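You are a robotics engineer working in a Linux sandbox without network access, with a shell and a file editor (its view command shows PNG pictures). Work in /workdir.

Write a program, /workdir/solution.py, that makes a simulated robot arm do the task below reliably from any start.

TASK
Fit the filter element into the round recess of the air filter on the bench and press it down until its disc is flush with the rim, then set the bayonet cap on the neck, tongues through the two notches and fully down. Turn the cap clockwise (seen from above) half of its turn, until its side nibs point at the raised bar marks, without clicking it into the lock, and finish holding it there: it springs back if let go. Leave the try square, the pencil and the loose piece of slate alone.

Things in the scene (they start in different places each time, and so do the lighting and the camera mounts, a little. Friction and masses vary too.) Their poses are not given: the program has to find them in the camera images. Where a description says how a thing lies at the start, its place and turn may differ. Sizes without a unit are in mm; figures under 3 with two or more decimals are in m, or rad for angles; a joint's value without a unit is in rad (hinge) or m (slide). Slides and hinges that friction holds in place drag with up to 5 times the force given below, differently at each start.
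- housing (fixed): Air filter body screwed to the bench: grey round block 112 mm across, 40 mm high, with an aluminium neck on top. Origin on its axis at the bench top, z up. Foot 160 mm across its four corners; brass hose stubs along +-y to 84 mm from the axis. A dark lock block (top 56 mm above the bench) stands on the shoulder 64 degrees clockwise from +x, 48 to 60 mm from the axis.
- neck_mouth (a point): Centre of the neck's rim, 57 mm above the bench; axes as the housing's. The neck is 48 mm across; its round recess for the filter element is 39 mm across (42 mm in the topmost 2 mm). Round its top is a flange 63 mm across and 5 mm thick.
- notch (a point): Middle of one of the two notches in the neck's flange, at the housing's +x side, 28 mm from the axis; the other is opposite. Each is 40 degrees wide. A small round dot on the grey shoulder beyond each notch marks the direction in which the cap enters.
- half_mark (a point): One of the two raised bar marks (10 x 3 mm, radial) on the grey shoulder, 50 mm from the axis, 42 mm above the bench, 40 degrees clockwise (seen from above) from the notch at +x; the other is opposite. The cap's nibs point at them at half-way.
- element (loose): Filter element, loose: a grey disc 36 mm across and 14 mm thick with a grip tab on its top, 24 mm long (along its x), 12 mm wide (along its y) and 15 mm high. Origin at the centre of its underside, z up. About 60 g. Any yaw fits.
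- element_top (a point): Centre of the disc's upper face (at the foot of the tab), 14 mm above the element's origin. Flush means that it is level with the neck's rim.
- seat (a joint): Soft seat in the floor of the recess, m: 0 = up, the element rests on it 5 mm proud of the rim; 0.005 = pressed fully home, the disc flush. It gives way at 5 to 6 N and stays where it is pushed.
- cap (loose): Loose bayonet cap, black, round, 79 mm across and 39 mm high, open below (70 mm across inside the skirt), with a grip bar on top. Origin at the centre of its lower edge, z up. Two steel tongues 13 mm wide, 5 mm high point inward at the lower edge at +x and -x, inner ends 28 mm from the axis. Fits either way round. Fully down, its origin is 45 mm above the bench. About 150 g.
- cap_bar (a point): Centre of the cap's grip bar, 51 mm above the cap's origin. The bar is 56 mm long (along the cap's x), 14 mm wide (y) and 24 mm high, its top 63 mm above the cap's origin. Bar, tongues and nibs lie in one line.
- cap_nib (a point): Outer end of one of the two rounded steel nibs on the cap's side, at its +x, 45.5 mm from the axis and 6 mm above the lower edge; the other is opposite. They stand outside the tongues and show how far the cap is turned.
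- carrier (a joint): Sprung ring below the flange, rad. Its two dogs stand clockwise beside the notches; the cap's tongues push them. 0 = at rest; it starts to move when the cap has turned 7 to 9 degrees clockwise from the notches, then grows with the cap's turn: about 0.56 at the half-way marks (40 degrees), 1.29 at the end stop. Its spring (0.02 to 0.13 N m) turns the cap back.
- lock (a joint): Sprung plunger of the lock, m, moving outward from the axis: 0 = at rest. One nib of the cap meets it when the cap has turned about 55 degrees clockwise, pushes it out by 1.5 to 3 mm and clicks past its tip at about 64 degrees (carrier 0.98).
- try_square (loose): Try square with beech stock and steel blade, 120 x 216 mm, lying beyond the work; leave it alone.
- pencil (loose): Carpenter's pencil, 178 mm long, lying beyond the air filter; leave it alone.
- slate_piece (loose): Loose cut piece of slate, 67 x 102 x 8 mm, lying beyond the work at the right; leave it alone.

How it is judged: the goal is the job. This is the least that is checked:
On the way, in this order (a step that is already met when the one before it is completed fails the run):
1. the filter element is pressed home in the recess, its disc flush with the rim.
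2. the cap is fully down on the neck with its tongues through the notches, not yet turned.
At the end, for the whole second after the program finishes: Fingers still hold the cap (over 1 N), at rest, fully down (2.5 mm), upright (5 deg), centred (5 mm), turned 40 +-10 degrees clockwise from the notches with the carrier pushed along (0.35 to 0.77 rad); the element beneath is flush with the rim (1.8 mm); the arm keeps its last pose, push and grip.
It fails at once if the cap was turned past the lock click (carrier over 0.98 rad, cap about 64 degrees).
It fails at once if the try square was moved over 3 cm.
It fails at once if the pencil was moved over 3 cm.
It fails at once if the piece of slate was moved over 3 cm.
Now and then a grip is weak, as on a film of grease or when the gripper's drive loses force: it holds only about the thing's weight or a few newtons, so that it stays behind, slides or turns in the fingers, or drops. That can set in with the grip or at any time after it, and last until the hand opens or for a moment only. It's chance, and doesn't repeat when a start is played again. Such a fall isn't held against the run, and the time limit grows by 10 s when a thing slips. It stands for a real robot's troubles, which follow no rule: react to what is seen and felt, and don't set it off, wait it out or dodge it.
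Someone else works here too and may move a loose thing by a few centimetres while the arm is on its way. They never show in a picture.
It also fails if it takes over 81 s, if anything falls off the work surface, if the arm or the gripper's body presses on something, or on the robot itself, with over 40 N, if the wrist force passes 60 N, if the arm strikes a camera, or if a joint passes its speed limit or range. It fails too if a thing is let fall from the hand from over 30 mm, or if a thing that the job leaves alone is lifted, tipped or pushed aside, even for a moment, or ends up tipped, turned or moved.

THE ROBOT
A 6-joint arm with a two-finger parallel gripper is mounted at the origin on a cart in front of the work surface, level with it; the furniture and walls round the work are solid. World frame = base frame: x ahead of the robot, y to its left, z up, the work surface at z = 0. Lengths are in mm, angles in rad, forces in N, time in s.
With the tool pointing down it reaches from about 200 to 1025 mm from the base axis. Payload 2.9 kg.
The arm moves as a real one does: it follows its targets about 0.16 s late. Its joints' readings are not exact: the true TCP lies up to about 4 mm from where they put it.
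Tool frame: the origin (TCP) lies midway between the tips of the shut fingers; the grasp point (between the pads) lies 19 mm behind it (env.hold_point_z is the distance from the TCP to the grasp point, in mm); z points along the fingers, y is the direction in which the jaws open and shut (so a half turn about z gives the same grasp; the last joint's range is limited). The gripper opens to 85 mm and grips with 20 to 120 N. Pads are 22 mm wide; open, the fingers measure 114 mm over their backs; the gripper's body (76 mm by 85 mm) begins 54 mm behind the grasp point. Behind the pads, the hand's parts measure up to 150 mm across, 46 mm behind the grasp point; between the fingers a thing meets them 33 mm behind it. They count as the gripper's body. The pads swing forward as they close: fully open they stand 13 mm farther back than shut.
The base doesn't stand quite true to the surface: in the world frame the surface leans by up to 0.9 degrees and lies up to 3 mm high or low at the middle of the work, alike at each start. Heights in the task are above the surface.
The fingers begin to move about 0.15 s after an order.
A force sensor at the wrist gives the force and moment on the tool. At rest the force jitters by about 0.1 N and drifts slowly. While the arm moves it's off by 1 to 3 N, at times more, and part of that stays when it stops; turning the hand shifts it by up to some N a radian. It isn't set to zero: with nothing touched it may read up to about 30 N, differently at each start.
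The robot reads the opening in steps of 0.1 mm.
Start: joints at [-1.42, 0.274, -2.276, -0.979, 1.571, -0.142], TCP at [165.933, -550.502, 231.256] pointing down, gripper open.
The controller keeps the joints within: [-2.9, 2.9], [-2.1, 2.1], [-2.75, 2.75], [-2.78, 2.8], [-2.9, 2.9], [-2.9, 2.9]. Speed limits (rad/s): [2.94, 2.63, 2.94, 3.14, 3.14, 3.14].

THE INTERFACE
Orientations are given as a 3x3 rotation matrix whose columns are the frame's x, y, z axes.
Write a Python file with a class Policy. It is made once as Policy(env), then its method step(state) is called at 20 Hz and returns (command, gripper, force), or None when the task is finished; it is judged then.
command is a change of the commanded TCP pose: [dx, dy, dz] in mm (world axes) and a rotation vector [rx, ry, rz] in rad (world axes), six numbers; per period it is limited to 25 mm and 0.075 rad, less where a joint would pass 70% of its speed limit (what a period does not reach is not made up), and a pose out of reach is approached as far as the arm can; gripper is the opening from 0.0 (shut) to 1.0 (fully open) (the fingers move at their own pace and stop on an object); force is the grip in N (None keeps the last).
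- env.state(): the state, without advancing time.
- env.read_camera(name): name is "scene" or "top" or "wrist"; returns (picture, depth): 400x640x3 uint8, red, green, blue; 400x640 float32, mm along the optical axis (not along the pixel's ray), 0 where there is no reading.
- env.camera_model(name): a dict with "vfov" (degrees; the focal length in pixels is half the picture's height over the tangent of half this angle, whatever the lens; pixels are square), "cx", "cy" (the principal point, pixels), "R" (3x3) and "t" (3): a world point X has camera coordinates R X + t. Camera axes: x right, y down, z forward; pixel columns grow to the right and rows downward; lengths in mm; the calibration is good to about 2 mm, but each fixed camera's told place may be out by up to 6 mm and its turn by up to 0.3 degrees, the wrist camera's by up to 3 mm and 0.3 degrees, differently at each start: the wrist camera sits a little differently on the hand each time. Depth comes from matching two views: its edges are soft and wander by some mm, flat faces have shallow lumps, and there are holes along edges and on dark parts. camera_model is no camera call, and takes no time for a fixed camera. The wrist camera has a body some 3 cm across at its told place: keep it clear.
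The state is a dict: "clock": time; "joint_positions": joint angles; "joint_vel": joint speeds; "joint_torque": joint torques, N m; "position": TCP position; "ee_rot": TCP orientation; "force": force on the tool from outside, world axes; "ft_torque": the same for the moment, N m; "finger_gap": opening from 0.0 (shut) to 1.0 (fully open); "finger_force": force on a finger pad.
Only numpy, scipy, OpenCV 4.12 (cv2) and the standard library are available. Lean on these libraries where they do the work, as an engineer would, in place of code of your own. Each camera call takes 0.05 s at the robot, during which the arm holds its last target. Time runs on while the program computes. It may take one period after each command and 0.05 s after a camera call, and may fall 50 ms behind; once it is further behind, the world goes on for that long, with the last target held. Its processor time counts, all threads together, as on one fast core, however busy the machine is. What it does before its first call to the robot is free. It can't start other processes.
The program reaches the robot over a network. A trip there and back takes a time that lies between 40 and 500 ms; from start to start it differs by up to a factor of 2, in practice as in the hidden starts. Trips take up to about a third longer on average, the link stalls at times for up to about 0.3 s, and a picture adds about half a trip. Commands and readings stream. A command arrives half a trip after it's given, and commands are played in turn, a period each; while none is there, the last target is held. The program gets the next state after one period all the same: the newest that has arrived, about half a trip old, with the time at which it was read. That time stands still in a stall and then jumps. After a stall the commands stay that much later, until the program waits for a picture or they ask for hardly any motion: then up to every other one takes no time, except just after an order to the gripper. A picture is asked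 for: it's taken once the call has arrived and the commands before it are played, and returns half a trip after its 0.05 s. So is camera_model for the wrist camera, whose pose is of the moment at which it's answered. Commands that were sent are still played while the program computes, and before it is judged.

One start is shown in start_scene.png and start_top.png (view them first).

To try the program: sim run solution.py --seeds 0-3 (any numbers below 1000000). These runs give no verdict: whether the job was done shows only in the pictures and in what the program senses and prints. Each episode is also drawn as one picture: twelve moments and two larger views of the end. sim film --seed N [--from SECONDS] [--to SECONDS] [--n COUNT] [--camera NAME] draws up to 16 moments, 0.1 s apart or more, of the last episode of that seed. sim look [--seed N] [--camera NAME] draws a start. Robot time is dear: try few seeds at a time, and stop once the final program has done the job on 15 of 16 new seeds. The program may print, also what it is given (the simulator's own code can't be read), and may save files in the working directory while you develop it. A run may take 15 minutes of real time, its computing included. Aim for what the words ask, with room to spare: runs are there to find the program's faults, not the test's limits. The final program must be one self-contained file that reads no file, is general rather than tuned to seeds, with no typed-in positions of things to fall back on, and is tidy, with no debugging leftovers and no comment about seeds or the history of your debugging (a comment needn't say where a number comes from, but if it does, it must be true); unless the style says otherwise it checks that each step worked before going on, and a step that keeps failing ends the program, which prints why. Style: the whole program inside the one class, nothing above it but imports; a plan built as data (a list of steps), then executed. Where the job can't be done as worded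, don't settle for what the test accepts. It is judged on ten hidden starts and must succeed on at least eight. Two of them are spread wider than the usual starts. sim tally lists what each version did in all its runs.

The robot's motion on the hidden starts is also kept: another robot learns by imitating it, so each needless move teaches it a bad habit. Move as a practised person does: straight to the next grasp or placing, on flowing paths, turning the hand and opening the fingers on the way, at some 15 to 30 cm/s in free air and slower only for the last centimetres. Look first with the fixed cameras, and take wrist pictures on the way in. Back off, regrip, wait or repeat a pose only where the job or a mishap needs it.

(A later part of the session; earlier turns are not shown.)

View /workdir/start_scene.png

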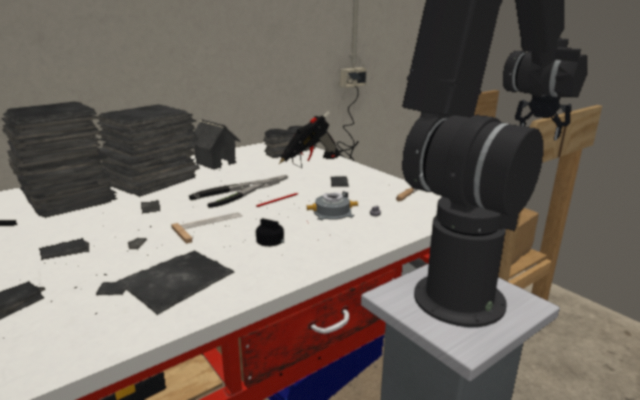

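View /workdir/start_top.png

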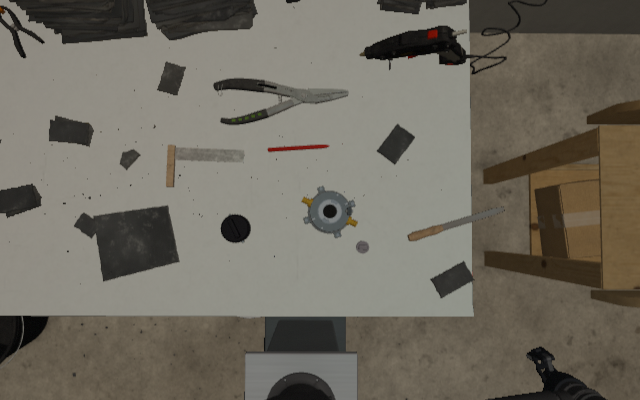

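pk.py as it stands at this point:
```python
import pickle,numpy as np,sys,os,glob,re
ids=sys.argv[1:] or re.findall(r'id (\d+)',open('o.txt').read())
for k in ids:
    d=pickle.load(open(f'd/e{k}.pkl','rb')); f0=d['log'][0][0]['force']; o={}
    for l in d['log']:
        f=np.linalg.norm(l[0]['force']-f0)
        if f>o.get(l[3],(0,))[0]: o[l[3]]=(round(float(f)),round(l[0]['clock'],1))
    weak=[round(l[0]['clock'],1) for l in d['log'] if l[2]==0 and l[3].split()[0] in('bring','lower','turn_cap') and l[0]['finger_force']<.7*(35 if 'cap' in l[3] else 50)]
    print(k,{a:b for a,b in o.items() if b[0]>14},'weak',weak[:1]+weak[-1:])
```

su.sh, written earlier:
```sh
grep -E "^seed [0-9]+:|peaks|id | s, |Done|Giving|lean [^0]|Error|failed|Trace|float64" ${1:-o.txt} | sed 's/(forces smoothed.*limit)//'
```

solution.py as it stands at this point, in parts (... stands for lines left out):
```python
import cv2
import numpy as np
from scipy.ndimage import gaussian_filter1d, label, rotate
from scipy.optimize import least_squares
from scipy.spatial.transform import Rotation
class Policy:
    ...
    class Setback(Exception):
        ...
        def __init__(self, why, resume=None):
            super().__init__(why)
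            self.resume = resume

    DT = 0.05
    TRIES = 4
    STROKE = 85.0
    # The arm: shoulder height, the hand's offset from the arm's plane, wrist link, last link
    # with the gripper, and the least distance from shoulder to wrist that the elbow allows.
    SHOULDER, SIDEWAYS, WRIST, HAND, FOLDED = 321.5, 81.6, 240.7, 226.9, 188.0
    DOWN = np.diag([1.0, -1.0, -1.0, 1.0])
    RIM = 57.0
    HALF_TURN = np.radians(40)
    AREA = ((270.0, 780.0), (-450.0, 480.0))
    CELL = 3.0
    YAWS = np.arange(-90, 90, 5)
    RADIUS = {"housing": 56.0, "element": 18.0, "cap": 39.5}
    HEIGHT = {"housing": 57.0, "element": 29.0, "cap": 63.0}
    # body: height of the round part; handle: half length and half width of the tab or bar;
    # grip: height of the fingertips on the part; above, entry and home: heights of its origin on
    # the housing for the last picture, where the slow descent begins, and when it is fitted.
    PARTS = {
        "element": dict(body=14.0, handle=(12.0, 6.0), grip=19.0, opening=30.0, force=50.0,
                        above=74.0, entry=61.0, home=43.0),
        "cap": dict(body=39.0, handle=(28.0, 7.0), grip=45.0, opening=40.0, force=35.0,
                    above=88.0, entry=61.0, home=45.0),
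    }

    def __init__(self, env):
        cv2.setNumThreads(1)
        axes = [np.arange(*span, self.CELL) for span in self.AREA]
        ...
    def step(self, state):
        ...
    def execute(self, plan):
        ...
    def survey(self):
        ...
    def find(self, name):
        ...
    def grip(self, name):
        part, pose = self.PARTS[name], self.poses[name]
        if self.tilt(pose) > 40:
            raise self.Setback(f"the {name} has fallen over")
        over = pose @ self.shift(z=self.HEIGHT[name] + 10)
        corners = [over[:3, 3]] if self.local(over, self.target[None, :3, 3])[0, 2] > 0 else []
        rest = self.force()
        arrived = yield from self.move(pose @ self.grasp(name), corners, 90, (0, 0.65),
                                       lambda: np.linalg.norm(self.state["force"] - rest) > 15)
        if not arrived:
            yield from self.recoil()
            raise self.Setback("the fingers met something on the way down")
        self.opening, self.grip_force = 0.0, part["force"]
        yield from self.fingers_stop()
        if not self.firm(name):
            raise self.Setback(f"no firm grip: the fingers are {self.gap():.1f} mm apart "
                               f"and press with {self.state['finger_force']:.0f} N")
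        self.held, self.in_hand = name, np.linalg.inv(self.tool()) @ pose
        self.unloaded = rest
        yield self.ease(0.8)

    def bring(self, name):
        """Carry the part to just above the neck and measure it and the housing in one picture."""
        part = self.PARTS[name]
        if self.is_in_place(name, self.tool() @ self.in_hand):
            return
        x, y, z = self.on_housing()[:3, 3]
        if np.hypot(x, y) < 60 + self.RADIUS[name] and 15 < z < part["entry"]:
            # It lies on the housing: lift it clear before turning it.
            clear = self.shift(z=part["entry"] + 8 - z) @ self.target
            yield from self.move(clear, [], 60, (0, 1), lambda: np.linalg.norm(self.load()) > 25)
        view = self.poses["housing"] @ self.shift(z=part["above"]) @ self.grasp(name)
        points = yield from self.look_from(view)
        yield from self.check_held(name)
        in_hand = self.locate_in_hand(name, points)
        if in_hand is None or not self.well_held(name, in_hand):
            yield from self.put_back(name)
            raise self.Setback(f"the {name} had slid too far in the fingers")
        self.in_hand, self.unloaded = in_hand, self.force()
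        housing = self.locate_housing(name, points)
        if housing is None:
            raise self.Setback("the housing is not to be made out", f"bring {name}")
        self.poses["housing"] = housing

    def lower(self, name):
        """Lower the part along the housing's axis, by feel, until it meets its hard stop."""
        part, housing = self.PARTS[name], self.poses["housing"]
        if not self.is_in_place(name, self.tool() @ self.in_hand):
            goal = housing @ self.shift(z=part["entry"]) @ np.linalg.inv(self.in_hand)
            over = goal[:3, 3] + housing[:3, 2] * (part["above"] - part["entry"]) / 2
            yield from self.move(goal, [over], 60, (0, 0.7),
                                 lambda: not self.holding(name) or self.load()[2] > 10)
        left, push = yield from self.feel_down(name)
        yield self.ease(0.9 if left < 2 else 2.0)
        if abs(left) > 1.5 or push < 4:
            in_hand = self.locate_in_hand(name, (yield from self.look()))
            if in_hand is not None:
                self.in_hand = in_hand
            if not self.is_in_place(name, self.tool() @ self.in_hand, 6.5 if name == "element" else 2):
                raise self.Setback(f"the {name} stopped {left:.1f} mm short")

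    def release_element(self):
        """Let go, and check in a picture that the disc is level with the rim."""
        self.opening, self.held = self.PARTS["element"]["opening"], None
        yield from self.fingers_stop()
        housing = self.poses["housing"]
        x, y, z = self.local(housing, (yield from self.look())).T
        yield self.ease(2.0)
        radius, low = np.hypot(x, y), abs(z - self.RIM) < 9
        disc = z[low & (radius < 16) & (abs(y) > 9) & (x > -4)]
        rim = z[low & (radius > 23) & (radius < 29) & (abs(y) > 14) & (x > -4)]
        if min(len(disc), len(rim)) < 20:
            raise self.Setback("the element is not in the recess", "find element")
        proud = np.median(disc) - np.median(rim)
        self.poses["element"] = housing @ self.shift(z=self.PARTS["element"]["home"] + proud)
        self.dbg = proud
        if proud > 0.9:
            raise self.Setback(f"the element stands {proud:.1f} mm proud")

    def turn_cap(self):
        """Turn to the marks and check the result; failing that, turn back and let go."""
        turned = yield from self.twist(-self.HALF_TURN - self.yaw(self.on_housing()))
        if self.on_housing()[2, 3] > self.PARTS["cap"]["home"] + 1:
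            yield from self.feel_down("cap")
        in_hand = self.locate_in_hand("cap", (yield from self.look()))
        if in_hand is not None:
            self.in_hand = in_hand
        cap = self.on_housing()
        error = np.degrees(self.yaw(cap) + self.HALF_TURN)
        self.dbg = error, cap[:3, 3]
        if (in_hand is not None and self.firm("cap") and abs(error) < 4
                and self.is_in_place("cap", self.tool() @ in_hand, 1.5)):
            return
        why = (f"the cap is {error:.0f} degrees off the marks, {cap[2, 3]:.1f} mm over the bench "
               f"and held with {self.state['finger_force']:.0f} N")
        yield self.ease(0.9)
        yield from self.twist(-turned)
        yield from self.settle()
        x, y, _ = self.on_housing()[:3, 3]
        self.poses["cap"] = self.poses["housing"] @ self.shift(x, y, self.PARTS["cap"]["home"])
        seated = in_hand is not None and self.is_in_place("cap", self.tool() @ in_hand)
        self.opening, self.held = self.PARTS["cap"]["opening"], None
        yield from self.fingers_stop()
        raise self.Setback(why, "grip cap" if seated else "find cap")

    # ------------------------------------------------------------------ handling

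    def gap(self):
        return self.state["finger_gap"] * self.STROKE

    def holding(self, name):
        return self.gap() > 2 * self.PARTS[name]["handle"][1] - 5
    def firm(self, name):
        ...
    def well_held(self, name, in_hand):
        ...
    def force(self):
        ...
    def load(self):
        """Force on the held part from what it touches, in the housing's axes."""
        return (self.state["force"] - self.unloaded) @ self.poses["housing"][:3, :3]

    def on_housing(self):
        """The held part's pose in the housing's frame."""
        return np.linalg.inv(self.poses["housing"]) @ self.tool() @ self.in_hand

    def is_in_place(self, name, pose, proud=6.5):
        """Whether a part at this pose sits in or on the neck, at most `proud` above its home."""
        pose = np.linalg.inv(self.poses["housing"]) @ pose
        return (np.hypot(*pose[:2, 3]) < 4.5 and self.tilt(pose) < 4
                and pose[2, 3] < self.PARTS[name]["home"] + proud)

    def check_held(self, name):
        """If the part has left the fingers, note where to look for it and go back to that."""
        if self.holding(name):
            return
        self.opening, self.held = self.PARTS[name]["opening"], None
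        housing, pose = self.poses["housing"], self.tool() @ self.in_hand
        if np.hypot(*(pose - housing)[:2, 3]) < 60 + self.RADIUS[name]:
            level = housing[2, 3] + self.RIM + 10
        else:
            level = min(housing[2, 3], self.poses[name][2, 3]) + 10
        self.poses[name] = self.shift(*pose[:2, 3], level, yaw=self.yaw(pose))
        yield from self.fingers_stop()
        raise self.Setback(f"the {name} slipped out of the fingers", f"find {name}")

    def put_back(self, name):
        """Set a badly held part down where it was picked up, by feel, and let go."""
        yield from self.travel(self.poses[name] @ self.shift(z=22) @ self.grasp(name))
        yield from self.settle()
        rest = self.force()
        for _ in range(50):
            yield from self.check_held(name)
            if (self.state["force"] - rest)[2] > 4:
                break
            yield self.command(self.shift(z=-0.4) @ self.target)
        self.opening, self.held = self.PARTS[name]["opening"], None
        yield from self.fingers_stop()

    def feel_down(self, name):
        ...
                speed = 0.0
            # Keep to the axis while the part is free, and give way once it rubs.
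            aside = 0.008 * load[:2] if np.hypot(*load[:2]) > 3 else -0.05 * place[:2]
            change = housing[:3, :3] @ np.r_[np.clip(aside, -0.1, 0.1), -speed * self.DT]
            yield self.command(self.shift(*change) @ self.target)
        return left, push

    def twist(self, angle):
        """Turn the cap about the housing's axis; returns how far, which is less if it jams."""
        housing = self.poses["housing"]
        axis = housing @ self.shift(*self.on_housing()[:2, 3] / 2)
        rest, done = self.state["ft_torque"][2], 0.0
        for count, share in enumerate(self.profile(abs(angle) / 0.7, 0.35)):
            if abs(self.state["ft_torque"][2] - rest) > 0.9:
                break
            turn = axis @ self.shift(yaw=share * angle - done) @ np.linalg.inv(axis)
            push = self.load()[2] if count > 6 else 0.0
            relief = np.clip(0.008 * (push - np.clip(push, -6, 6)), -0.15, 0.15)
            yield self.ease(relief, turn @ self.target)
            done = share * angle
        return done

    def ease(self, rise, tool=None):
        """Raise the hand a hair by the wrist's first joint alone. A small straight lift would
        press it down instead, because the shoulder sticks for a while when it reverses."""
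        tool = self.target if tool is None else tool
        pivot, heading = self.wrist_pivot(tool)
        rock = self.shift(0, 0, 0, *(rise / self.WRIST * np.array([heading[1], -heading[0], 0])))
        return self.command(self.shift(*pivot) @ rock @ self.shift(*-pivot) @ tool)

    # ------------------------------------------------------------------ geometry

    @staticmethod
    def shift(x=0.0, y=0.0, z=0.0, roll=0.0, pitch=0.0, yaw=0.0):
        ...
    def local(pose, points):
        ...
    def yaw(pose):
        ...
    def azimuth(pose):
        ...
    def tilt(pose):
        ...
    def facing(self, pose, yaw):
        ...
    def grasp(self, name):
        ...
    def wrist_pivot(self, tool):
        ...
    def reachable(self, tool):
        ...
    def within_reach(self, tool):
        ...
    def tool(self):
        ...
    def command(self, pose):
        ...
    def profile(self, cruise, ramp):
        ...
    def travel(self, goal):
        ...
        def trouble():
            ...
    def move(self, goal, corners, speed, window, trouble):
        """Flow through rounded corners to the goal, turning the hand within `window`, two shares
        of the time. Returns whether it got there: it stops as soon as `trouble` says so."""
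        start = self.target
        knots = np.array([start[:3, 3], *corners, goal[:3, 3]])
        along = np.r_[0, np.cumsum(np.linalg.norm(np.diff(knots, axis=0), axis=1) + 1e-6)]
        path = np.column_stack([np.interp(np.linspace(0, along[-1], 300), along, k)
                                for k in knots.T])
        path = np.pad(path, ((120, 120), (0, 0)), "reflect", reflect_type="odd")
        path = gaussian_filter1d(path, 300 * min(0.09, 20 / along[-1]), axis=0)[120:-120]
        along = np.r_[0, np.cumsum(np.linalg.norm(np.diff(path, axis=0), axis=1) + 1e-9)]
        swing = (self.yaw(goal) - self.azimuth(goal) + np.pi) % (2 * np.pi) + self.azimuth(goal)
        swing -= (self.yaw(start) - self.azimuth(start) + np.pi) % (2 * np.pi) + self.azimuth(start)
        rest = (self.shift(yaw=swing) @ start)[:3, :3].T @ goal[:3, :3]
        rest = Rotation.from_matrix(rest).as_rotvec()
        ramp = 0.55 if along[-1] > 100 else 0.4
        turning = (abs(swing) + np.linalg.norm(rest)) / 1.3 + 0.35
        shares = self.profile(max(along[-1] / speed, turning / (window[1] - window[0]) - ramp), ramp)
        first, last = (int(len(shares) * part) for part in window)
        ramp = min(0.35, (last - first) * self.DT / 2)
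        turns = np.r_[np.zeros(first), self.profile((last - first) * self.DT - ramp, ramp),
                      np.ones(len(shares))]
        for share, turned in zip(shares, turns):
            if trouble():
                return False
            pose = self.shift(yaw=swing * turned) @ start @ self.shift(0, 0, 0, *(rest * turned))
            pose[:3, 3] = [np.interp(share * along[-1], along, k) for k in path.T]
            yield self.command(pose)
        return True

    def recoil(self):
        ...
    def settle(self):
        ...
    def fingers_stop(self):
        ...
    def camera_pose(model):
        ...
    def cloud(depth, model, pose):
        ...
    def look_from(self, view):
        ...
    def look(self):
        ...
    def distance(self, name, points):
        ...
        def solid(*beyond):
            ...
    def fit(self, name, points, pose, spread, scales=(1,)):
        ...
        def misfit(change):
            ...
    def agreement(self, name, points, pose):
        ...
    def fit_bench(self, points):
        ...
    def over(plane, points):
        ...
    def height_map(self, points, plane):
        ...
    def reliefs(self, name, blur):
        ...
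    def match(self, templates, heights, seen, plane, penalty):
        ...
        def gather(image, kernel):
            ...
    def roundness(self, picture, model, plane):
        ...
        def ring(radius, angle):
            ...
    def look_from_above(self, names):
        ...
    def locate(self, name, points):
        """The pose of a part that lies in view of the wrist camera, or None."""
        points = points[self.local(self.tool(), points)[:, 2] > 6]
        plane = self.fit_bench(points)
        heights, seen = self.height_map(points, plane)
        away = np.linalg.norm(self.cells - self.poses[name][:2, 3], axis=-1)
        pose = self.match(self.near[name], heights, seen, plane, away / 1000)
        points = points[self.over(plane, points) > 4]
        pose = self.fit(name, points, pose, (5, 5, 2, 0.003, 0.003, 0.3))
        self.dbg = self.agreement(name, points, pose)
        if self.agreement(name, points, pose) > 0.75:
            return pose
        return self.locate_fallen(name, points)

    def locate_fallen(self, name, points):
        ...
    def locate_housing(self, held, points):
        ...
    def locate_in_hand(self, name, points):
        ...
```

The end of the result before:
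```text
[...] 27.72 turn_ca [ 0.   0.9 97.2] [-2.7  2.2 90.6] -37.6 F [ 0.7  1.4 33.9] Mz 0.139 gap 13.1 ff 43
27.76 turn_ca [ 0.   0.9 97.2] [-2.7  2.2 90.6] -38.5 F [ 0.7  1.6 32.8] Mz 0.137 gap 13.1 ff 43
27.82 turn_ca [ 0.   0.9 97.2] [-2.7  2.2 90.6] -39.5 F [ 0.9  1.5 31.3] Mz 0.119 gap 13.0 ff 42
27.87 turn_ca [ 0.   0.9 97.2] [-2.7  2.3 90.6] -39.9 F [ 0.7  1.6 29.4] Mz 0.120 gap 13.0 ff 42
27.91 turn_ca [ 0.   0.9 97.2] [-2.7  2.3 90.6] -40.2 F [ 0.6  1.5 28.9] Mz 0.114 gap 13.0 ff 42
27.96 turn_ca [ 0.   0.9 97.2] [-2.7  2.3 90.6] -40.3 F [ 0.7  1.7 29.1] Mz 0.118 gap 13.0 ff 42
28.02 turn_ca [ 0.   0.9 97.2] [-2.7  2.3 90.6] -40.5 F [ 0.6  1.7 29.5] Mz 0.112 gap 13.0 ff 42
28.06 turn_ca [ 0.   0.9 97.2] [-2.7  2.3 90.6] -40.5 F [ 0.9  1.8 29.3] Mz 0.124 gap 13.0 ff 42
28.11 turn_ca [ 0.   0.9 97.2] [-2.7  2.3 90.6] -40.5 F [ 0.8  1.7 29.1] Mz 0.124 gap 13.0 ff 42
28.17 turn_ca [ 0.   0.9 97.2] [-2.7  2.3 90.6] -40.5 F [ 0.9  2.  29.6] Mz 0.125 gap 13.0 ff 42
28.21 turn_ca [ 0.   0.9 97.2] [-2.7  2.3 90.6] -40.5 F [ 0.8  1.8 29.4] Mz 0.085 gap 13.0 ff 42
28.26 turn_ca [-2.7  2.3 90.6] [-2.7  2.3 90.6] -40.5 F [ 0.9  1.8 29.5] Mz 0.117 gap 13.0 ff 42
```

```bash
cd /workdir; python3 - <<'E'
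s=open('solution.py').read()
def between(a,b,new):
    global s
    i=s.index(a); j=s.index(b,i) if b else len(s); s=s[:i]+new+s[j:]
def rep(a,b):
    global s
    assert a in s,a
    s=s.replace(a,b)
between("    def twist(self","    def ease(",'''    def twist(self, angle):
        """Turn the cap on the neck; returns how far, which is less than asked if it jams."""
        speed, axis = 0.7, self.target @ self.DOWN
        askew = self.DOWN @ self.in_hand
        if self.tilt(askew) > 1.5 or np.hypot(*askew[:2, 3]) > 2:
            # The last joint cannot do it alone, and the others track less finely: allow for that.
            yield self.ease(0.5)
            speed, axis = 0.45, self.target @ self.in_hand
            axis[:3, :3] = self.poses["housing"][:3, :3]
        rest, done = self.state["ft_torque"][2], 0.0
        for count, share in enumerate(self.profile(abs(angle) / speed, 0.35)):
            if abs(self.state["ft_torque"][2] - rest) > 0.9:
                break
            turn = axis @ self.shift(yaw=share * angle - done) @ np.linalg.inv(axis)
            push = self.load()[2] if count > 6 else 0.0
            relief = np.clip(0.02 * (push - np.clip(push, -7, 7)), -0.3, 0.3)
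            yield self.ease(relief, turn @ self.target)
            done = share * angle
        return done

''')
rep("turning = (abs(swing) + np.linalg.norm(rest)) / 1.3 + 0.35","# Tipping the hand swings the whole arm, so it has to be slower than turning it.\n        turning = max(abs(swing) / 1.3, np.linalg.norm(rest) / 0.3) + 0.35")
rep("force=35.0","force=25.0")
open('solution.py','w').write(s)
E
sed -i "s/(35 if/(25 if/" pk.py
cat >> inj.py <<'E'
    def firm(s,name):
        ok=super().firm(name)
        if s._id in REDO and s._tag=='turn_cap' and not hasattr(s,'_r'): s._r=1; return False
        return ok
E
(cat solution.py devtail.py inj.py; echo "MODES={17439:('element',25,5),27685:('cap',110,6),38007:('element',170,5),51874:('cap',12,8)}; REDO={104090,38007}") > devi.py; sim run devi.py --seeds 3,5,10,14,17 > o.txt; sh su.sh; python3 pk.py
```

```text
seed 3: ran (21.22 s, 2.52 s of it while the program computed)
  peaks : {'wrist_N': 5.75, 'joint_speed': 0.43}; upsets: ['element was moved 25 mm at 2.9 s']
    id 38007
    7.9 s, bring element: the element slipped out of the fingers
        locate_fallen [523.7  -0.9  39.7] [ 20.3 -85.  -48.3] 0.50s ('fallen', np.float64(0.8351409978308026))
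        locate [523.7  -0.9  39.7] [ 20.3 -85.  -48.3] 0.73s ('fallen', np.float64(0.8351409978308026))
        locate_fallen [506.5  27.6  46.8] [89.9  0.7 -1.6] 1.48s ('fallen', np.float64(0.8383838383838383))
        locate [506.5  27.6  46.8] [89.9  0.7 -1.6] 1.63s ('fallen', np.float64(0.8383838383838383))
        locate_fallen [498.   28.3  43. ] [79.6  3.6 13.2] 0.41s ('fallen', np.float64(0.857685009487666))
        locate [498.   28.3  43. ] [79.6  3.6 13.2] 0.52s ('fallen', np.float64(0.857685009487666))
    13.2 s, grip element: the element has fallen over
        locate_fallen [488.3  17.5  39.5] [ 34.  -83.3 119.8] 0.46s ('fallen', np.float64(0.8017857142857143))
        locate [488.3  17.5  39.5] [ 34.  -83.3 119.8] 0.60s ('fallen', np.float64(0.8017857142857143))
    14.7 s, grip element: the element has fallen over
        locate_fallen [504.7 -13.9  40.1] [-71.3  -2.    4.3] 0.38s ('fallen', np.float64(0.780448717948718))
        locate [504.7 -13.9  40.1] [-71.3  -2.    4.3] 0.46s ('fallen', np.float64(0.780448717948718))
    17.0 s, grip element: the element has fallen over
        locate_fallen [505.5  29.8  46.3] [87.7  1.1 -5.5] 0.47s ('fallen', np.float64(0.8258967629046369))
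        locate [505.5  29.8  46.3] [87.7  1.1 -5.5] 0.61s ('fallen', np.float64(0.8258967629046369))
    19.2 s, grip element: the element has fallen over
    Giving up: 'grip element' failed 4 times.
seed 5: ran (30.87 s, 0.92 s of it while the program computed)
  peaks : {'wrist_N': 27.54, 'joint_speed': 0.4}
    id 17439
    6.9 s, bring element: the element slipped out of the fingers
        locate_fallen [499.2 -18.3  46.7] [-10.8 -11.8 -19. ] 0.50s ('fallen', np.float64(0.973990417522245))
        locate [499.2 -18.3  46.7] [-10.8 -11.8 -19. ] 0.59s ('fallen', np.float64(0.973990417522245))
        -> (np.float64(0.5258106269246124), array([ 0.94, -0.43, 45.63]))
    Done: the cap is held at the half-way marks.
seed 10: ran (25.83 s, 0.86 s of it while the program computed)
  peaks : {'wrist_N': 19.54, 'joint_speed': 0.39}
    id 27685
    18.3 s, bring cap: the cap slipped out of the fingers
        locate_fallen [508.8 -54.4  38.9] [  0.8   0.6 -11. ] 0.74s ('fallen', np.float64(0.940460947503201))
        locate [508.8 -54.4  38.9] [  0.8   0.6 -11. ] 0.90s ('fallen', np.float64(0.940460947503201))
        -> (np.float64(0.5604804704900707), array([ 1.36, -0.23, 44.97]))
    Done: the cap is held at the half-way marks.
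seed 14: ran (24.41 s, 0.96 s of it while the program computed)
  peaks : {'wrist_N': 24.2, 'joint_speed': 0.42}
    id 51874
    17.0 s, bring cap: the cap slipped out of the fingers
        locate_fallen [532.8  40.4  41.5] [ 0.9  0.  24.1] 0.65s ('fallen', np.float64(0.9534494896163322))
        locate [532.8  40.4  41.5] [ 0.9  0.  24.1] 0.81s ('fallen', np.float64(0.9534494896163322))
        -> (np.float64(0.447708370586024), array([ 2.16, -1.5 , 45.04]))
    Done: the cap is held at the half-way marks.
seed 17: ran (32.07 s, 0.5 s of it while the program computed)
  peaks : {'wrist_N': 16.2, 'joint_speed': 0.41}
    id 104090
    26.0 s, turn cap: the cap is 0 degrees off the marks, 44.9 mm over the bench and held with 27 N
        -> (np.float64(0.4857621348511033), array([ 1.17, -0.76, 44.95]))
    Done: the cap is held at the half-way marks.
38007 {} weak [7.1, 7.3]
17439 {'lower element': (20, 17.4), 'release_element': (28, 17.6), 'grip cap': (15, 21.9)} weak [6.5, 6.6]
27685 {'release_element': (20, 11.9)} weak [17.2, 17.6]
51874 {'lower element': (19, 10.4), 'release_element': (25, 10.6)} weak [16.2, 16.9]
104090 {'release_element': (17, 11.2)} weak []
```

```bash
cd /workdir; python3 - <<'E'
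import re
s=open('solution.py').read()
def between(a,b,new):
    global s
    i=s.index(a); j=s.index(b,i) if b else len(s); s=s[:i]+new+s[j:]
def rep(a,b):
    global s
    assert a in s,a
    s=s.replace(a,b)
s=re.sub(r" *self\.dbg = .*\n","",s)
rep("entry=61.0, home=43.0)","entry=61.0, home=43.0, proud=6.5)")
rep("entry=61.0, home=45.0)","entry=61.0, home=45.0, proud=1.8)")
rep('''and when it is fitted.
''','''and when it is fitted;
    # proud: how far above home it may rest and still be in its place.
''')
between("    def is_in_place","    def check_held",'''    def in_place(self, name):
        """Whether the held part sits upright in the recess or down on the neck."""
        part, pose = self.PARTS[name], self.on_housing()
        return (np.hypot(*pose[:2, 3]) < 6 and self.tilt(pose) < 4
                and pose[2, 3] < part["home"] + part["proud"])

''')
rep('''self.is_in_place(name, self.tool() @ self.in_hand, 6.5 if name == "element" else 2)''','self.in_place(name)')
rep('self.is_in_place(name, self.tool() @ self.in_hand)','self.in_place(name)')
between('''        in_hand = self.locate_in_hand("cap"''',"    # ------------------------------------------------------------------ handling",'''        seated = (yield from self.look_at_held("cap")) and self.in_place("cap")
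        cap = self.on_housing()
        error = np.degrees(self.yaw(cap) + self.HALF_TURN)
        if seated and self.firm("cap") and abs(error) < 4:
            return
        why = (f"the cap is {error:.0f} degrees off the marks, {cap[2, 3]:.1f} mm over the bench "
               f"and held with {self.state['finger_force']:.0f} N")
        yield self.ease(0.5)
        yield from self.twist(-turned)
        yield from self.settle()
        x, y, _ = self.on_housing()[:3, 3]
        self.poses["cap"] = self.poses["housing"] @ self.shift(x, y, self.PARTS["cap"]["home"])
        yield from self.let_go("cap")
        raise self.Setback(why, None if seated else "find cap")

''')
rep('''            in_hand = self.locate_in_hand(name, (yield from self.look()))
            if in_hand is not None:
                self.in_hand = in_hand
            if not self.in_place(name):''','''            yield from self.look_at_held(name)
            if not self.in_place(name):''')
rep('''    def check_held(''','''    def look_at_held(self, name):
        """Measure anew how the part sits in the fingers; returns whether it could be made out."""
        in_hand = self.locate_in_hand(name, (yield from self.look()))
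        if in_hand is not None:
            self.in_hand = in_hand
        return in_hand is not None

    def let_go(self, name):
        self.opening, self.held = self.PARTS[name]["opening"], None
        yield from self.fingers_stop()

    def check_held(''')
rep('''        self.opening, self.held = self.PARTS["element"]["opening"], None
        yield from self.fingers_stop()
''','''        yield from self.let_go("element")
''')
rep('''        self.opening, self.held = self.PARTS[name]["opening"], None
        housing, pose =''','''        housing, pose =''')
rep('''yaw=self.yaw(pose))
        yield from self.fingers_stop()
''','''yaw=self.yaw(pose))
        yield from self.let_go(name)
''')
rep('''-0.4) @ self.target)
        self.opening, self.held = self.PARTS[name]["opening"], None
        yield from self.fingers_stop()
''','''-0.4) @ self.target)
        yield self.ease(1.5)
        yield from self.let_go(name)
''')
rep('''            raise self.Setback(f"no firm grip: the fingers are {self.gap():.1f} mm apart "
                               f"and press with {self.state['finger_force']:.0f} N")
''','''            gap, force = self.gap(), self.state["finger_force"]
            between = abs(gap - 2 * part["handle"][1]) < 2
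            yield from self.let_go(name)
            raise self.Setback(f"no firm grip: {gap:.1f} mm, {force:.0f} N",
                               f"grip {name}" if between else None)
''')
rep('''        if self.agreement(name, points, pose) > 0.75:
            return pose
        return self.locate_fallen''','''        if self.agreement(name, points, pose) > 0.75:
            return pose
        return self.locate_fallen''')
open('solution.py','w').write(s)
E
cat solution.py; for i in 18 19 22 23 24 25 26 27 28 29 30 31 32 33; do sim look --seed $i --camera top >/dev/null; done; python3 - <<'E'
import pickle,cv2,glob,numpy as np
for n in ('1955470','3394243','571434','2330653'):
  im=pickle.load(open(f'/workdir/d/t{n}.pkl','rb'))['top'][0][...,::-1].astype(float)
  print(n,sorted((round(abs(cv2.resize(cv2.imread(f),(640,400))-im).mean(),1),f) for f in glob.glob('/workdir/pics/look_*.png'))[:2])
E
```

```text
import cv2
import numpy as np
from scipy.ndimage import gaussian_filter1d, label, rotate
from scipy.optimize import least_squares
from scipy.spatial.transform import Rotation


class Policy:
    """Fits the filter element, sets the bayonet cap on and holds it half turned.

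    Poses are 4x4 matrices, lengths mm. The top camera finds the things roughly; their exact
    poses, on the bench and in the hand, come from fitting their shapes to wrist depth pictures.
    Every step of the plan is a generator that yields one command per period.
    """

    class Setback(Exception):
        """A step did not work; `resume` names the step to go on from, if not the plan's own."""

        def __init__(self, why, resume=None):
            super().__init__(why)
            self.resume = resume

    DT = 0.05
    TRIES = 4
    STROKE = 85.0
    # The arm: shoulder height, the hand's offset from the arm's plane, wrist link, last link
    # with the gripper, and the least distance from shoulder to wrist that the elbow allows.
    SHOULDER, SIDEWAYS, WRIST, HAND, FOLDED = 321.5, 81.6, 240.7, 226.9, 188.0
    DOWN = np.diag([1.0, -1.0, -1.0, 1.0])
    RIM = 57.0
    HALF_TURN = np.radians(40)
    AREA = ((270.0, 780.0), (-450.0, 480.0))
    CELL = 3.0
    YAWS = np.arange(-90, 90, 5)
    RADIUS = {"housing": 56.0, "element": 18.0, "cap": 39.5}
    HEIGHT = {"housing": 57.0, "element": 29.0, "cap": 63.0}
    # body: height of the round part; handle: half length and half width of the tab or bar;
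    # grip: height of the fingertips on the part; above, entry and home: heights of its origin on
    # the housing for the last picture, where the slow descent begins, and when it is fitted;
    # proud: how far above home it may rest and still be in its place.
    PARTS = {
        "element": dict(body=14.0, handle=(12.0, 6.0), grip=19.0, opening=30.0, force=50.0,
                        above=74.0, entry=61.0, home=43.0, proud=6.5),
        "cap": dict(body=39.0, handle=(28.0, 7.0), grip=45.0, opening=40.0, force=25.0,
                    above=88.0, entry=61.0, home=45.0, proud=1.8),
    }

    def __init__(self, env):
        cv2.setNumThreads(1)
        axes = [np.arange(*span, self.CELL) for span in self.AREA]
        self.cells = np.dstack(np.meshgrid(*axes, indexing="ij"))
        self.far = {name: self.reliefs(name, 4.0) for name in self.RADIUS}
        self.near = {name: self.reliefs(name, 1.5) for name in self.RADIUS}
        self.env = env
        self.state = env.state()
        self.recent = [self.state]
        self.target = self.tool()
        self.opening, self.grip_force = self.STROKE, 40.0
        self.lens = env.camera_model("wrist")
        self.hand_eye = np.linalg.inv(self.target) @ self.camera_pose(self.lens)
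        self.centred = False
        self.poses = {}
        self.ruled_out = []
        self.held = None
        self.in_hand = None
        self.unloaded = None
        self.lean = 0.0
        # name, action, its arguments, the step to go back to after a setback
        plan = [
            ("survey", self.survey, (), "survey"),
            ("find element", self.find, ("element",), "find element"),
            ("grip element", self.grip, ("element",), "find element"),
            ("bring element", self.bring, ("element",), "find element"),
            ("press element", self.lower, ("element",), "bring element"),
            ("release element", self.release_element, (), "grip element"),
            ("find cap", self.find, ("cap",), "find cap"),
            ("grip cap", self.grip, ("cap",), "find cap"),
            ("bring cap", self.bring, ("cap",), "find cap"),
            ("set cap", self.lower, ("cap",), "bring cap"),
            ("turn cap", self.turn_cap, (), "grip cap"),
        ]
        self.commands = self.execute(plan)

    def step(self, state):
        self.state = state
        self.recent = self.recent[-2:] + [state]
        command = next(self.commands, None)
        if command is None:
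            return None
        return command, self.opening / self.STROKE, self.grip_force

    def execute(self, plan):
        names = [entry[0] for entry in plan]
        setbacks = dict.fromkeys(names, 0)
        index = 0
        while index < len(plan):
            name, action, arguments, fallback = plan[index]
            try:
                yield from action(*arguments)
                index += 1
            except self.Setback as setback:
                setbacks[name] += 1
                print(f"{self.state['clock']:.1f} s, {name}: {setback}")
                if setbacks[name] >= self.TRIES:
                    print(f"Giving up: '{name}' failed {self.TRIES} times.")
                    return
                index = names.index(setback.resume or fallback)
        print("Done: the cap is held at the half-way marks.")

    # ------------------------------------------------------------------ steps

    def survey(self):
        """Find the three things from above and choose the hand's lean for work at the housing."""
        self.look_from_above(("housing", "cap", "element"))
        housing = self.poses["housing"]
        housing = self.poses["housing"] = self.facing(housing, self.azimuth(housing) + 0.2)
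        nearer = self.shift(*(-15 * housing[:2, 3] / np.hypot(*housing[:2, 3])), 0) @ housing
        for self.lean in np.radians(np.arange(0, 17, 2)):
            if all(self.reachable(nearer @ self.shift(z=45, yaw=-turn) @ self.grasp("cap"))
                   for turn in (0, self.HALF_TURN)):
                break
        yield from ()

    def find(self, name):
        """Go to just above a part and measure its pose; look farther afield if it is gone."""
        self.opening = self.PARTS[name]["opening"]
        for clearance in (35, 150, 35):
            guess = self.poses[name]
            yaw = (self.azimuth(guess) + self.yaw(self.poses["housing"])) / 2
            upright = self.shift(*guess[:3, 3], yaw=self.yaw(self.facing(guess, yaw)))
            rise = self.HEIGHT[name] + clearance - self.PARTS[name]["grip"]
            view = upright @ self.shift(-20, 0, rise) @ self.grasp(name)
            pose = self.locate(name, (yield from self.look_from(view)))
            if pose is not None:
                self.poses[name] = self.facing(pose, (yaw + self.yaw(self.target)) / 2)
                if clearance < 100 and np.hypot(*(pose - guess)[:2, 3]) < 70:
                    return
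            elif clearance > 100:
                break
        self.ruled_out.append(guess[:2, 3])
        self.look_from_above((name,))
        raise self.Setback(f"the {name} is not where it was expected")

    def grip(self, name):
        part, pose = self.PARTS[name], self.poses[name]
        if self.tilt(pose) > 40:
            raise self.Setback(f"the {name} has fallen over")
        over = pose @ self.shift(z=self.HEIGHT[name] + 10)
        corners = [over[:3, 3]] if self.local(over, self.target[None, :3, 3])[0, 2] > 0 else []
        rest = self.force()
        arrived = yield from self.move(pose @ self.grasp(name), corners, 90, (0, 0.65),
                                       lambda: np.linalg.norm(self.state["force"] - rest) > 15)
        if not arrived:
            yield from self.recoil()
            raise self.Setback("the fingers met something on the way down")
        self.opening, self.grip_force = 0.0, part["force"]
        yield from self.fingers_stop()
        if not self.firm(name):
            gap, force = self.gap(), self.state["finger_force"]
            between = abs(gap - 2 * part["handle"][1]) < 2
            yield from self.let_go(name)
            raise self.Setback(f"no firm grip: {gap:.1f} mm, {force:.0f} N",
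                               f"grip {name}" if between else None)
        self.held, self.in_hand = name, np.linalg.inv(self.tool()) @ pose
        self.unloaded = rest
        yield self.ease(0.8)

    def bring(self, name):
        """Carry the part to just above the neck and measure it and the housing in one picture."""
        part = self.PARTS[name]
        if self.in_place(name):
            return
        x, y, z = self.on_housing()[:3, 3]
        if np.hypot(x, y) < 60 + self.RADIUS[name] and 15 < z < part["entry"]:
            # It lies on the housing: lift it clear before turning it.
            clear = self.shift(z=part["entry"] + 8 - z) @ self.target
            yield from self.move(clear, [], 60, (0, 1), lambda: np.linalg.norm(self.load()) > 25)
        view = self.poses["housing"] @ self.shift(z=part["above"]) @ self.grasp(name)
        points = yield from self.look_from(view)
        yield from self.check_held(name)
        in_hand = self.locate_in_hand(name, points)
        if in_hand is None or not self.well_held(name, in_hand):
            yield from self.put_back(name)
            raise self.Setback(f"the {name} had slid too far in the fingers")
        self.in_hand, self.unloaded = in_hand, self.force()
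        housing = self.locate_housing(name, points)
        if housing is None:
            raise self.Setback("the housing is not to be made out", f"bring {name}")
        self.poses["housing"] = housing

    def lower(self, name):
        """Lower the part along the housing's axis, by feel, until it meets its hard stop."""
        part, housing = self.PARTS[name], self.poses["housing"]
        if not self.in_place(name):
            goal = housing @ self.shift(z=part["entry"]) @ np.linalg.inv(self.in_hand)
            over = goal[:3, 3] + housing[:3, 2] * (part["above"] - part["entry"]) / 2
            yield from self.move(goal, [over], 60, (0, 0.7),
                                 lambda: not self.holding(name) or self.load()[2] > 10)
        left, push = yield from self.feel_down(name)
        yield self.ease(0.9 if left < 2 else 2.0)
        if abs(left) > 1.5 or push < 4:
            yield from self.look_at_held(name)
            if not self.in_place(name):
                raise self.Setback(f"the {name} stopped {left:.1f} mm short")

    def release_element(self):
        """Let go, and check in a picture that the disc is level with the rim."""
        yield from self.let_go("element")
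        housing = self.poses["housing"]
        x, y, z = self.local(housing, (yield from self.look())).T
        yield self.ease(2.0)
        radius, low = np.hypot(x, y), abs(z - self.RIM) < 9
        disc = z[low & (radius < 16) & (abs(y) > 9) & (x > -4)]
        rim = z[low & (radius > 23) & (radius < 29) & (abs(y) > 14) & (x > -4)]
        if min(len(disc), len(rim)) < 20:
            raise self.Setback("the element is not in the recess", "find element")
        proud = np.median(disc) - np.median(rim)
        self.poses["element"] = housing @ self.shift(z=self.PARTS["element"]["home"] + proud)
        if proud > 0.9:
            raise self.Setback(f"the element stands {proud:.1f} mm proud")

    def turn_cap(self):
        """Turn to the marks and check the result; failing that, turn back and let go."""
        turned = yield from self.twist(-self.HALF_TURN - self.yaw(self.on_housing()))
        if self.on_housing()[2, 3] > self.PARTS["cap"]["home"] + 1:
            yield from self.feel_down("cap")
        seated = (yield from self.look_at_held("cap")) and self.in_place("cap")
        cap = self.on_housing()
        error = np.degrees(self.yaw(cap) + self.HALF_TURN)
        if seated and self.firm("cap") and abs(error) < 4:
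            return
        why = (f"the cap is {error:.0f} degrees off the marks, {cap[2, 3]:.1f} mm over the bench "
               f"and held with {self.state['finger_force']:.0f} N")
        yield self.ease(0.5)
        yield from self.twist(-turned)
        yield from self.settle()
        x, y, _ = self.on_housing()[:3, 3]
        self.poses["cap"] = self.poses["housing"] @ self.shift(x, y, self.PARTS["cap"]["home"])
        yield from self.let_go("cap")
        raise self.Setback(why, None if seated else "find cap")

    # ------------------------------------------------------------------ handling

    def gap(self):
        return self.state["finger_gap"] * self.STROKE

    def holding(self, name):
        return self.gap() > 2 * self.PARTS[name]["handle"][1] - 5

    def firm(self, name):
        """Whether the pads lie flat on the tab or bar and press as hard as they were told to."""
        excess = self.gap() - 2 * self.PARTS[name]["handle"][1]
        return -4 < excess < 1.5 and self.state["finger_force"] > 0.4 * self.grip_force

    def well_held(self, name, in_hand):
        slip = self.grasp(name) @ in_hand
        overlap = self.HEIGHT[name] - np.linalg.inv(in_hand)[2, 3]
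        return self.tilt(slip) < 14 and overlap > 4

    def force(self):
        return np.mean([state["force"] for state in self.recent], axis=0)

    def load(self):
        """Force on the held part from what it touches, in the housing's axes."""
        return (self.state["force"] - self.unloaded) @ self.poses["housing"][:3, :3]

    def on_housing(self):
        """The held part's pose in the housing's frame."""
        return np.linalg.inv(self.poses["housing"]) @ self.tool() @ self.in_hand

    def in_place(self, name):
        """Whether the held part sits upright in the recess or down on the neck."""
        part, pose = self.PARTS[name], self.on_housing()
        return (np.hypot(*pose[:2, 3]) < 6 and self.tilt(pose) < 4
                and pose[2, 3] < part["home"] + part["proud"])

    def look_at_held(self, name):
        """Measure anew how the part sits in the fingers; returns whether it could be made out."""
        in_hand = self.locate_in_hand(name, (yield from self.look()))
        if in_hand is not None:
            self.in_hand = in_hand
        return in_hand is not None

    def let_go(self, name):
        self.opening, self.held = self.PARTS[name]["opening"], None
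        yield from self.fingers_stop()

    def check_held(self, name):
        """If the part has left the fingers, note where to look for it and go back to that."""
        if self.holding(name):
            return
        housing, pose = self.poses["housing"], self.tool() @ self.in_hand
        if np.hypot(*(pose - housing)[:2, 3]) < 60 + self.RADIUS[name]:
            level = housing[2, 3] + self.RIM + 10
        else:
            level = min(housing[2, 3], self.poses[name][2, 3]) + 10
        self.poses[name] = self.shift(*pose[:2, 3], level, yaw=self.yaw(pose))
        yield from self.let_go(name)
        raise self.Setback(f"the {name} slipped out of the fingers", f"find {name}")

    def put_back(self, name):
        """Set a badly held part down where it was picked up, by feel, and let go."""
        yield from self.travel(self.poses[name] @ self.shift(z=22) @ self.grasp(name))
        yield from self.settle()
        rest = self.force()
        for _ in range(50):
            yield from self.check_held(name)
            if (self.state["force"] - rest)[2] > 4:
                break
            yield self.command(self.shift(z=-0.4) @ self.target)
        yield self.ease(1.5)
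< truncated lines 312-579 >
...which shows the camera's side offset.
            x, y, z = points.T
            pads = y[(abs(z + 22) < 6) & (abs(x - 11) < 6) & (abs(y) < self.gap() / 2 + 14)]
            offset = (np.median(pads[pads > 0]) + np.median(pads[pads < 0])) / 2
            if abs(offset) < 5:
                self.hand_eye[1, 3] -= offset
                points[:, 1] -= offset
            self.centred = True
        return self.local(np.linalg.inv(self.tool()), points)

    def distance(self, name, points):
        """Signed distance from a thing's surface of points given in its own frame."""
        x, y, z = np.moveaxis(points, -1, 0)
        radius = np.hypot(x, y)

        def solid(*beyond):
            outside = np.sqrt(sum(np.maximum(b, 0) ** 2 for b in beyond))
            return outside + np.minimum(np.maximum.reduce(beyond), 0)

        if name != "housing":
            part = self.PARTS[name]
            fillet = 4.0 if name == "cap" else 0.5
            body = solid(radius - self.RADIUS[name] + fillet, z - part["body"] + fillet) - fillet
            handle = solid(abs(x) - part["handle"][0], abs(y) - part["handle"][1],
                           z - self.HEIGHT[name], 5 - z)
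            return np.minimum(np.maximum(body, -z), handle)
        notch = (np.radians(20) - np.arctan2(abs(y), abs(x))) * radius
        flange = solid(radius - 31.5, abs(z - 54.5) - 2.5, notch)
        neck = np.minimum(flange, solid(radius - 24, z - self.RIM))
        recess = np.minimum(solid(radius - 19.5, 48 - z), solid(radius - 21, 55 - z))
        return np.minimum.reduce([np.maximum(neck, -recess),
                                  solid(radius - 56, z - 40),
                                  solid(radius - 33, z - 43),
                                  solid(np.hypot(x, z - 22) - 8.5, abs(y) - 84)])

    def fit(self, name, points, pose, spread, scales=(1,)):
        """Refine a thing's pose. `spread` says how far each of the six coordinates may plausibly
        be off; there is one pass for each of `scales`, the misfit beyond which points fade out."""
        spread = np.array(spread, float)

        def misfit(change):
            errors = self.distance(name, self.local(pose @ self.shift(*change * spread), some))
            return np.r_[errors / np.sqrt(1 + (errors / scale) ** 2 / 2), change]

        points = points[::len(points) // 20000 + 1]
        for scale in scales:
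            near = points[abs(self.distance(name, self.local(pose, points))) < 7 * scale]
            if len(near) < 50:
                break
            some = near[::len(near) * scale // 1500 + 1]
            change = least_squares(misfit, np.zeros(6), method="lm", ftol=1e-4, max_nfev=120).x
            pose = pose @ self.shift(*change * spread)
        return pose

    def agreement(self, name, points, pose):
        """Share of the points in and close round a part's outline that lie on its surface."""
        points = self.local(pose, points)
        around = points[(np.hypot(*points[:, :2].T) < self.RADIUS[name] + 3)
                        & (points[:, 2] > 3) & (points[:, 2] < self.HEIGHT[name] + 6)]
        on = around[abs(self.distance(name, around)) < 1.5]
        body = on[:, 2] < self.PARTS[name]["body"] + 2
        if min(body.sum(), (~body).sum()) < 30:
            return 0.0
        return len(on) / len(around)

    def fit_bench(self, points):
        """Coefficients of the bench's plane z = a x + b y + c."""
        (near, far), (right, left) = self.AREA
        x, y, z = points[::11].T
        inside = (x > near) & (x < far) & (y > right) & (y < left) & (abs(z) < 30)
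        terms, z = np.column_stack([x, y, np.ones(len(x))])[inside], z[inside]
        level = z < np.percentile(z, 70)
        for _ in range(6):
            plane = np.linalg.lstsq(terms[level], z[level], rcond=None)[0]
            errors = abs(z - terms @ plane)
            level = errors < 3 * np.median(errors[level]) + 0.5
        return plane

    @staticmethod
    def over(plane, points):
        return points[:, 2] - plane[0] * points[:, 0] - plane[1] * points[:, 1] - plane[2]

    def height_map(self, points, plane):
        """Mean height over the bench in each cell of the work area, and which cells were seen."""
        heights = self.over(plane, points)
        shape = self.cells.shape[:2]
        cells = np.rint((points[:, :2] - self.cells[0, 0]) / self.CELL).astype(int)
        keep = np.all((cells >= 0) & (cells < shape), axis=1) & (heights > -25) & (heights < 85)
        cells = np.ravel_multi_index(cells[keep].T, shape)
        count = np.bincount(cells, minlength=np.prod(shape)).reshape(shape)
        total = np.bincount(cells, heights[keep], np.prod(shape)).reshape(shape)
        return (total / np.maximum(count, 1)).astype(np.float32), (count > 0).astype(np.float32)

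    def reliefs(self, name, blur):
        """A thing's blurred height map at each of YAWS, and the round window that holds it."""
        size = int((90 if name == "housing" else self.RADIUS[name] + 9) / self.CELL)
        x, y = np.mgrid[-3 * size - 1:3 * size + 2, -3 * size - 1:3 * size + 2] * self.CELL / 3
        levels = np.arange(0.5, 64)
        grid = np.stack(np.broadcast_arrays(x[..., None], y[..., None], levels), axis=-1)
        relief = ((self.distance(name, grid) < 0) * levels).max(axis=-1).astype(np.float32)
        relief = cv2.GaussianBlur(relief, (0, 0), 3 * blur / self.CELL)
        turned = np.array([rotate(relief, yaw, reshape=False, order=1) for yaw in self.YAWS])
        window = (np.hypot(x, y) <= size * self.CELL).astype(np.float32)[1::3, 1::3]
        return turned[:, 1::3, 1::3] * window, window

    def match(self, templates, heights, seen, plane, penalty):
        """The pose at which a thing standing on the bench best explains a height map."""
        turned, window = templates
        mean = turned.mean(axis=0)

        def gather(image, kernel):
            return cv2.filter2D(image, -1, kernel, borderType=cv2.BORDER_CONSTANT)

        expected = gather(seen, mean ** 2)
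        cost = gather(seen * heights ** 2, window) - 2 * gather(seen * heights, mean) + expected
        prior = 0.1 * (mean ** 2).sum()
        cost = (cost + prior) / (expected + prior) + penalty
        row, column = np.unravel_index(cost.argmin(), cost.shape)
        patch, weight = (cv2.getRectSubPix(image, window.shape, (float(column), float(row)))
                         for image in (heights, seen))
        yaw = self.YAWS[((turned - patch) ** 2 * weight * window).sum(axis=(1, 2)).argmin()]
        place = self.cells[row, column]
        pose = self.shift(*place, place @ plane[:2] + plane[2], plane[1], -plane[0])
        return pose @ self.shift(yaw=np.radians(yaw))

    def roundness(self, picture, model, plane):
        """For each cell, from 0 to 1: how clearly the element's outline shows all round it."""
        focal = picture.shape[0] / 2 / np.tan(np.radians(model["vfov"]) / 2)
        optics = np.array([[focal, 0, model["cx"]], [0, focal, model["cy"]], [0, 0, 1]])
        level = np.array([[1, 0, 0], [0, 1, 0], plane + [0, 0, 10], [0, 0, 1]])
        projection = optics @ np.column_stack([model["R"], model["t"]]) @ level
        picture = np.log(picture.astype(np.float32) + 8)

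        def ring(radius, angle):
            x, y = self.cells[0, 0] + radius * np.array([np.cos(angle), np.sin(angle)])
            grid = [[0, self.CELL, x], [self.CELL, 0, y], [0, 0, 1]]
            return cv2.warpPerspective(picture, projection @ grid, self.cells.shape[1::-1],
                                       flags=cv2.INTER_LINEAR | cv2.WARP_INVERSE_MAP)

        angles = np.arange(12) * np.pi / 6
        inner = np.mean([ring(13, angle) for angle in angles[::2]], axis=0)
        outer = np.array([ring(24, angle) for angle in angles])
        to_bench = np.median(inner[::4, ::4], axis=(0, 1)) - inner
        steps = np.einsum("aijk,ijk->aij", outer - inner, to_bench)
        steps /= 0.8 * np.einsum("ijk,ijk->ij", to_bench, to_bench) + 0.002
        clear = np.clip(steps, 0, 1).mean(axis=0) ** 4
        return cv2.dilate(clear, np.ones((3, 3)))

    def look_from_above(self, names):
        picture, depth = self.env.read_camera("top")
        model = self.env.camera_model("top")
        eye = self.camera_pose(model)
        points = self.cloud(depth, model, eye)
        plane = self.fit_bench(points)
        heights, seen = self.height_map(points, plane)
        # The bench's middle lies at z = 0, which gives the error in the depth's scale.
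        scale = eye[2, 3] / (eye[2, 3] - plane @ [500, 0, 1])
        for name in names:
            relief, penalty = heights, 0.0
            if name == "element":
                # Hardly higher than the depth's lumps: level those, and use its outline too.
                lumps = cv2.medianBlur(np.uint8(np.clip(4 * heights + 100, 0, 255)), 31)
                relief = heights - np.clip(lumps / np.float32(4) - 25, -10, 4)
                penalty = 1 - self.roundness(picture, model, plane)
            for place in self.ruled_out:
                penalty = penalty + (np.linalg.norm(self.cells - place, axis=-1) < 30)
            pose = self.match(self.far[name], relief, seen, plane, penalty)
            pose[:3, 3] = eye[:3, 3] + (pose[:3, 3] - eye[:3, 3]) * scale
            self.poses[name] = pose

    def locate(self, name, points):
        """The pose of a part that lies in view of the wrist camera, or None."""
        points = points[self.local(self.tool(), points)[:, 2] > 6]
        plane = self.fit_bench(points)
        heights, seen = self.height_map(points, plane)
        away = np.linalg.norm(self.cells - self.poses[name][:2, 3], axis=-1)
        pose = self.match(self.near[name], heights, seen, plane, away / 1000)
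        points = points[self.over(plane, points) > 4]
        pose = self.fit(name, points, pose, (5, 5, 2, 0.003, 0.003, 0.3))
        if self.agreement(name, points, pose) > 0.75:
            return pose
        return self.locate_fallen(name, points)

    def locate_fallen(self, name, points):
        """Search the heaps of points that are not the housing for a part that lies at any angle."""
        housing = self.fit("housing", points, self.poses["housing"],
                           (3, 3, 2, 0.003, 0.003, 0.05), (2, 1))
        own = self.local(housing, points)
        fittings = (np.hypot(*own[:, :2].T) < 84) & (own[:, 2] < 12)
        points = points[(self.distance("housing", own) > 3) & ~fittings]
        cells = np.floor(points / self.CELL).astype(int)
        cells -= cells.min(axis=0, initial=0)
        counts = np.zeros(cells.max(axis=0, initial=0) + 1, int)
        np.add.at(counts, tuple(cells.T), 1)
        heap_of = label(counts > 3, np.ones((3, 3, 3)))[0][tuple(cells.T)]
        heaps = [points[heap_of == k] for k in np.flatnonzero(np.bincount(heap_of) > 300) if k]
        heaps = [heap for heap in heaps
                 if 1.2 < np.ptp(heap[:, :2], axis=0).max() / self.RADIUS[name] < 4]
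        heaps.sort(key=lambda heap: np.hypot(*(heap.mean(axis=0) - self.poses[name][:3, 3])[:2]))
        turns = Rotation.from_euler("ZYZ", [
            (heading, tip, spin - heading) for tip in (10, 30, 60, 90, 140)
            for heading in range(0, 360, 45) for spin in range(0, 180, 45)], degrees=True).as_matrix()
        for heap in heaps[:3]:
            some = heap[::len(heap) // 120 + 1]
            middle = some.mean(axis=0) - [0, 0, 0.2 * self.HEIGHT[name]]
            own = np.einsum("pi,nij->npj", some - middle, turns)
            slide = np.tile([0.0, 0.0, 0.35 * self.HEIGHT[name]], (len(turns), 1, 1))
            for _ in range(7):
                errors = self.distance(name, own + slide)
                slopes = [self.distance(name, own + slide + step) - errors for step in np.eye(3) / 2]
                pull = np.clip(errors, -6, 6)[..., None] * np.stack(slopes, axis=-1)
                slide -= 3 * pull.mean(axis=1, keepdims=True)
            best, pose = 0.0, None
            for k in np.minimum(abs(errors), 4).sum(axis=1).argsort()[:5]:
                trial = self.shift(*middle, *Rotation.from_matrix(turns[k]).as_rotvec())
                trial = trial @ self.shift(*-slide[k, 0])
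                trial = self.fit(name, heap[::3], trial, (5, 5, 5, 0.3, 0.3, 0.3))
                share = np.mean(abs(self.distance(name, self.local(trial, heap))) < 1.5)
                if share > best:
                    best, pose = share, trial
            if best > 0.75 and (self.tilt(pose) > 40 or self.agreement(name, heap, pose) > 0.75):
                return pose
        return None

    def locate_housing(self, held, points):
        """The housing's pose, refined from a picture taken above it, or None."""
        pose = self.poses["housing"]
        points = points[self.over(self.fit_bench(points), points) > 13]
        points = points[np.hypot(*(points[:, :2] - pose[:2, 3]).T) < 110]
        points = points[self.local(self.tool(), points)[:, 2] > 10]
        points = points[self.distance(held, self.local(self.tool() @ self.in_hand, points)) > 4]
        pose = self.fit("housing", points, pose, (5, 5, 2, 0.003, 0.003, 0.1), (4, 2, 1))
        own = self.local(pose, points)
        errors = self.distance("housing", own[np.hypot(*own[:, :2].T) < 60])
        return pose if (abs(errors) < 1.5).sum() > max(0.6 * len(errors), 1000) else None

    def locate_in_hand(self, name, points):
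        """The held part's pose in the tool's frame, or None; it may have slid between the pads."""
        points = self.local(self.tool(), points)
        x, y, z = points.T
        fingers = (z < 3) & (x < 15) & (abs(y) > self.PARTS[name]["handle"][1] - 2)
        points = points[~fingers & (z > -30) & (z < 75) & (np.hypot(x, y) < 70)]
        points = points[self.local(self.poses["housing"], self.local(np.linalg.inv(self.tool()),
                                                                     points))[:, 2] > self.RIM + 2]
        if len(points) < 100:
            return None
        some = points[::len(points) // 300 + 1]
        slides = [self.shift(along, 0, down, pitch=np.radians(tip)) @ np.linalg.inv(self.grasp(name))
                  for along in (0, -4, 4) for down in range(-4, 17, 4) for tip in range(-24, 25, 8)]
        errors = self.distance(name, np.array([self.local(pose, some) for pose in slides]))
        pose = slides[np.minimum(abs(errors), 4).sum(axis=1).argmin()]
        pose = self.fit(name, points, pose, (5, 5, 5, 0.002, 0.05, 0.01), (1, 1))
        return pose if self.agreement(name, points, pose) > 0.6 else None
1955470 [(np.float64(0.4), '/workdir/pics/look_12.png'), (np.float64(12.0), '/workdir/pics/look_7.png')]
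3394243 [(np.float64(0.4), '/workdir/pics/look_4.png'), (np.float64(10.9), '/workdir/pics/look_15.png')]
571434 [(np.float64(0.4), '/workdir/pics/look_15.png'), (np.float64(10.9), '/workdir/pics/look_4.png')]
2330653 [(np.float64(0.4), '/workdir/pics/look_9.png'), (np.float64(12.7), '/workdir/pics/look_5.png')]
```

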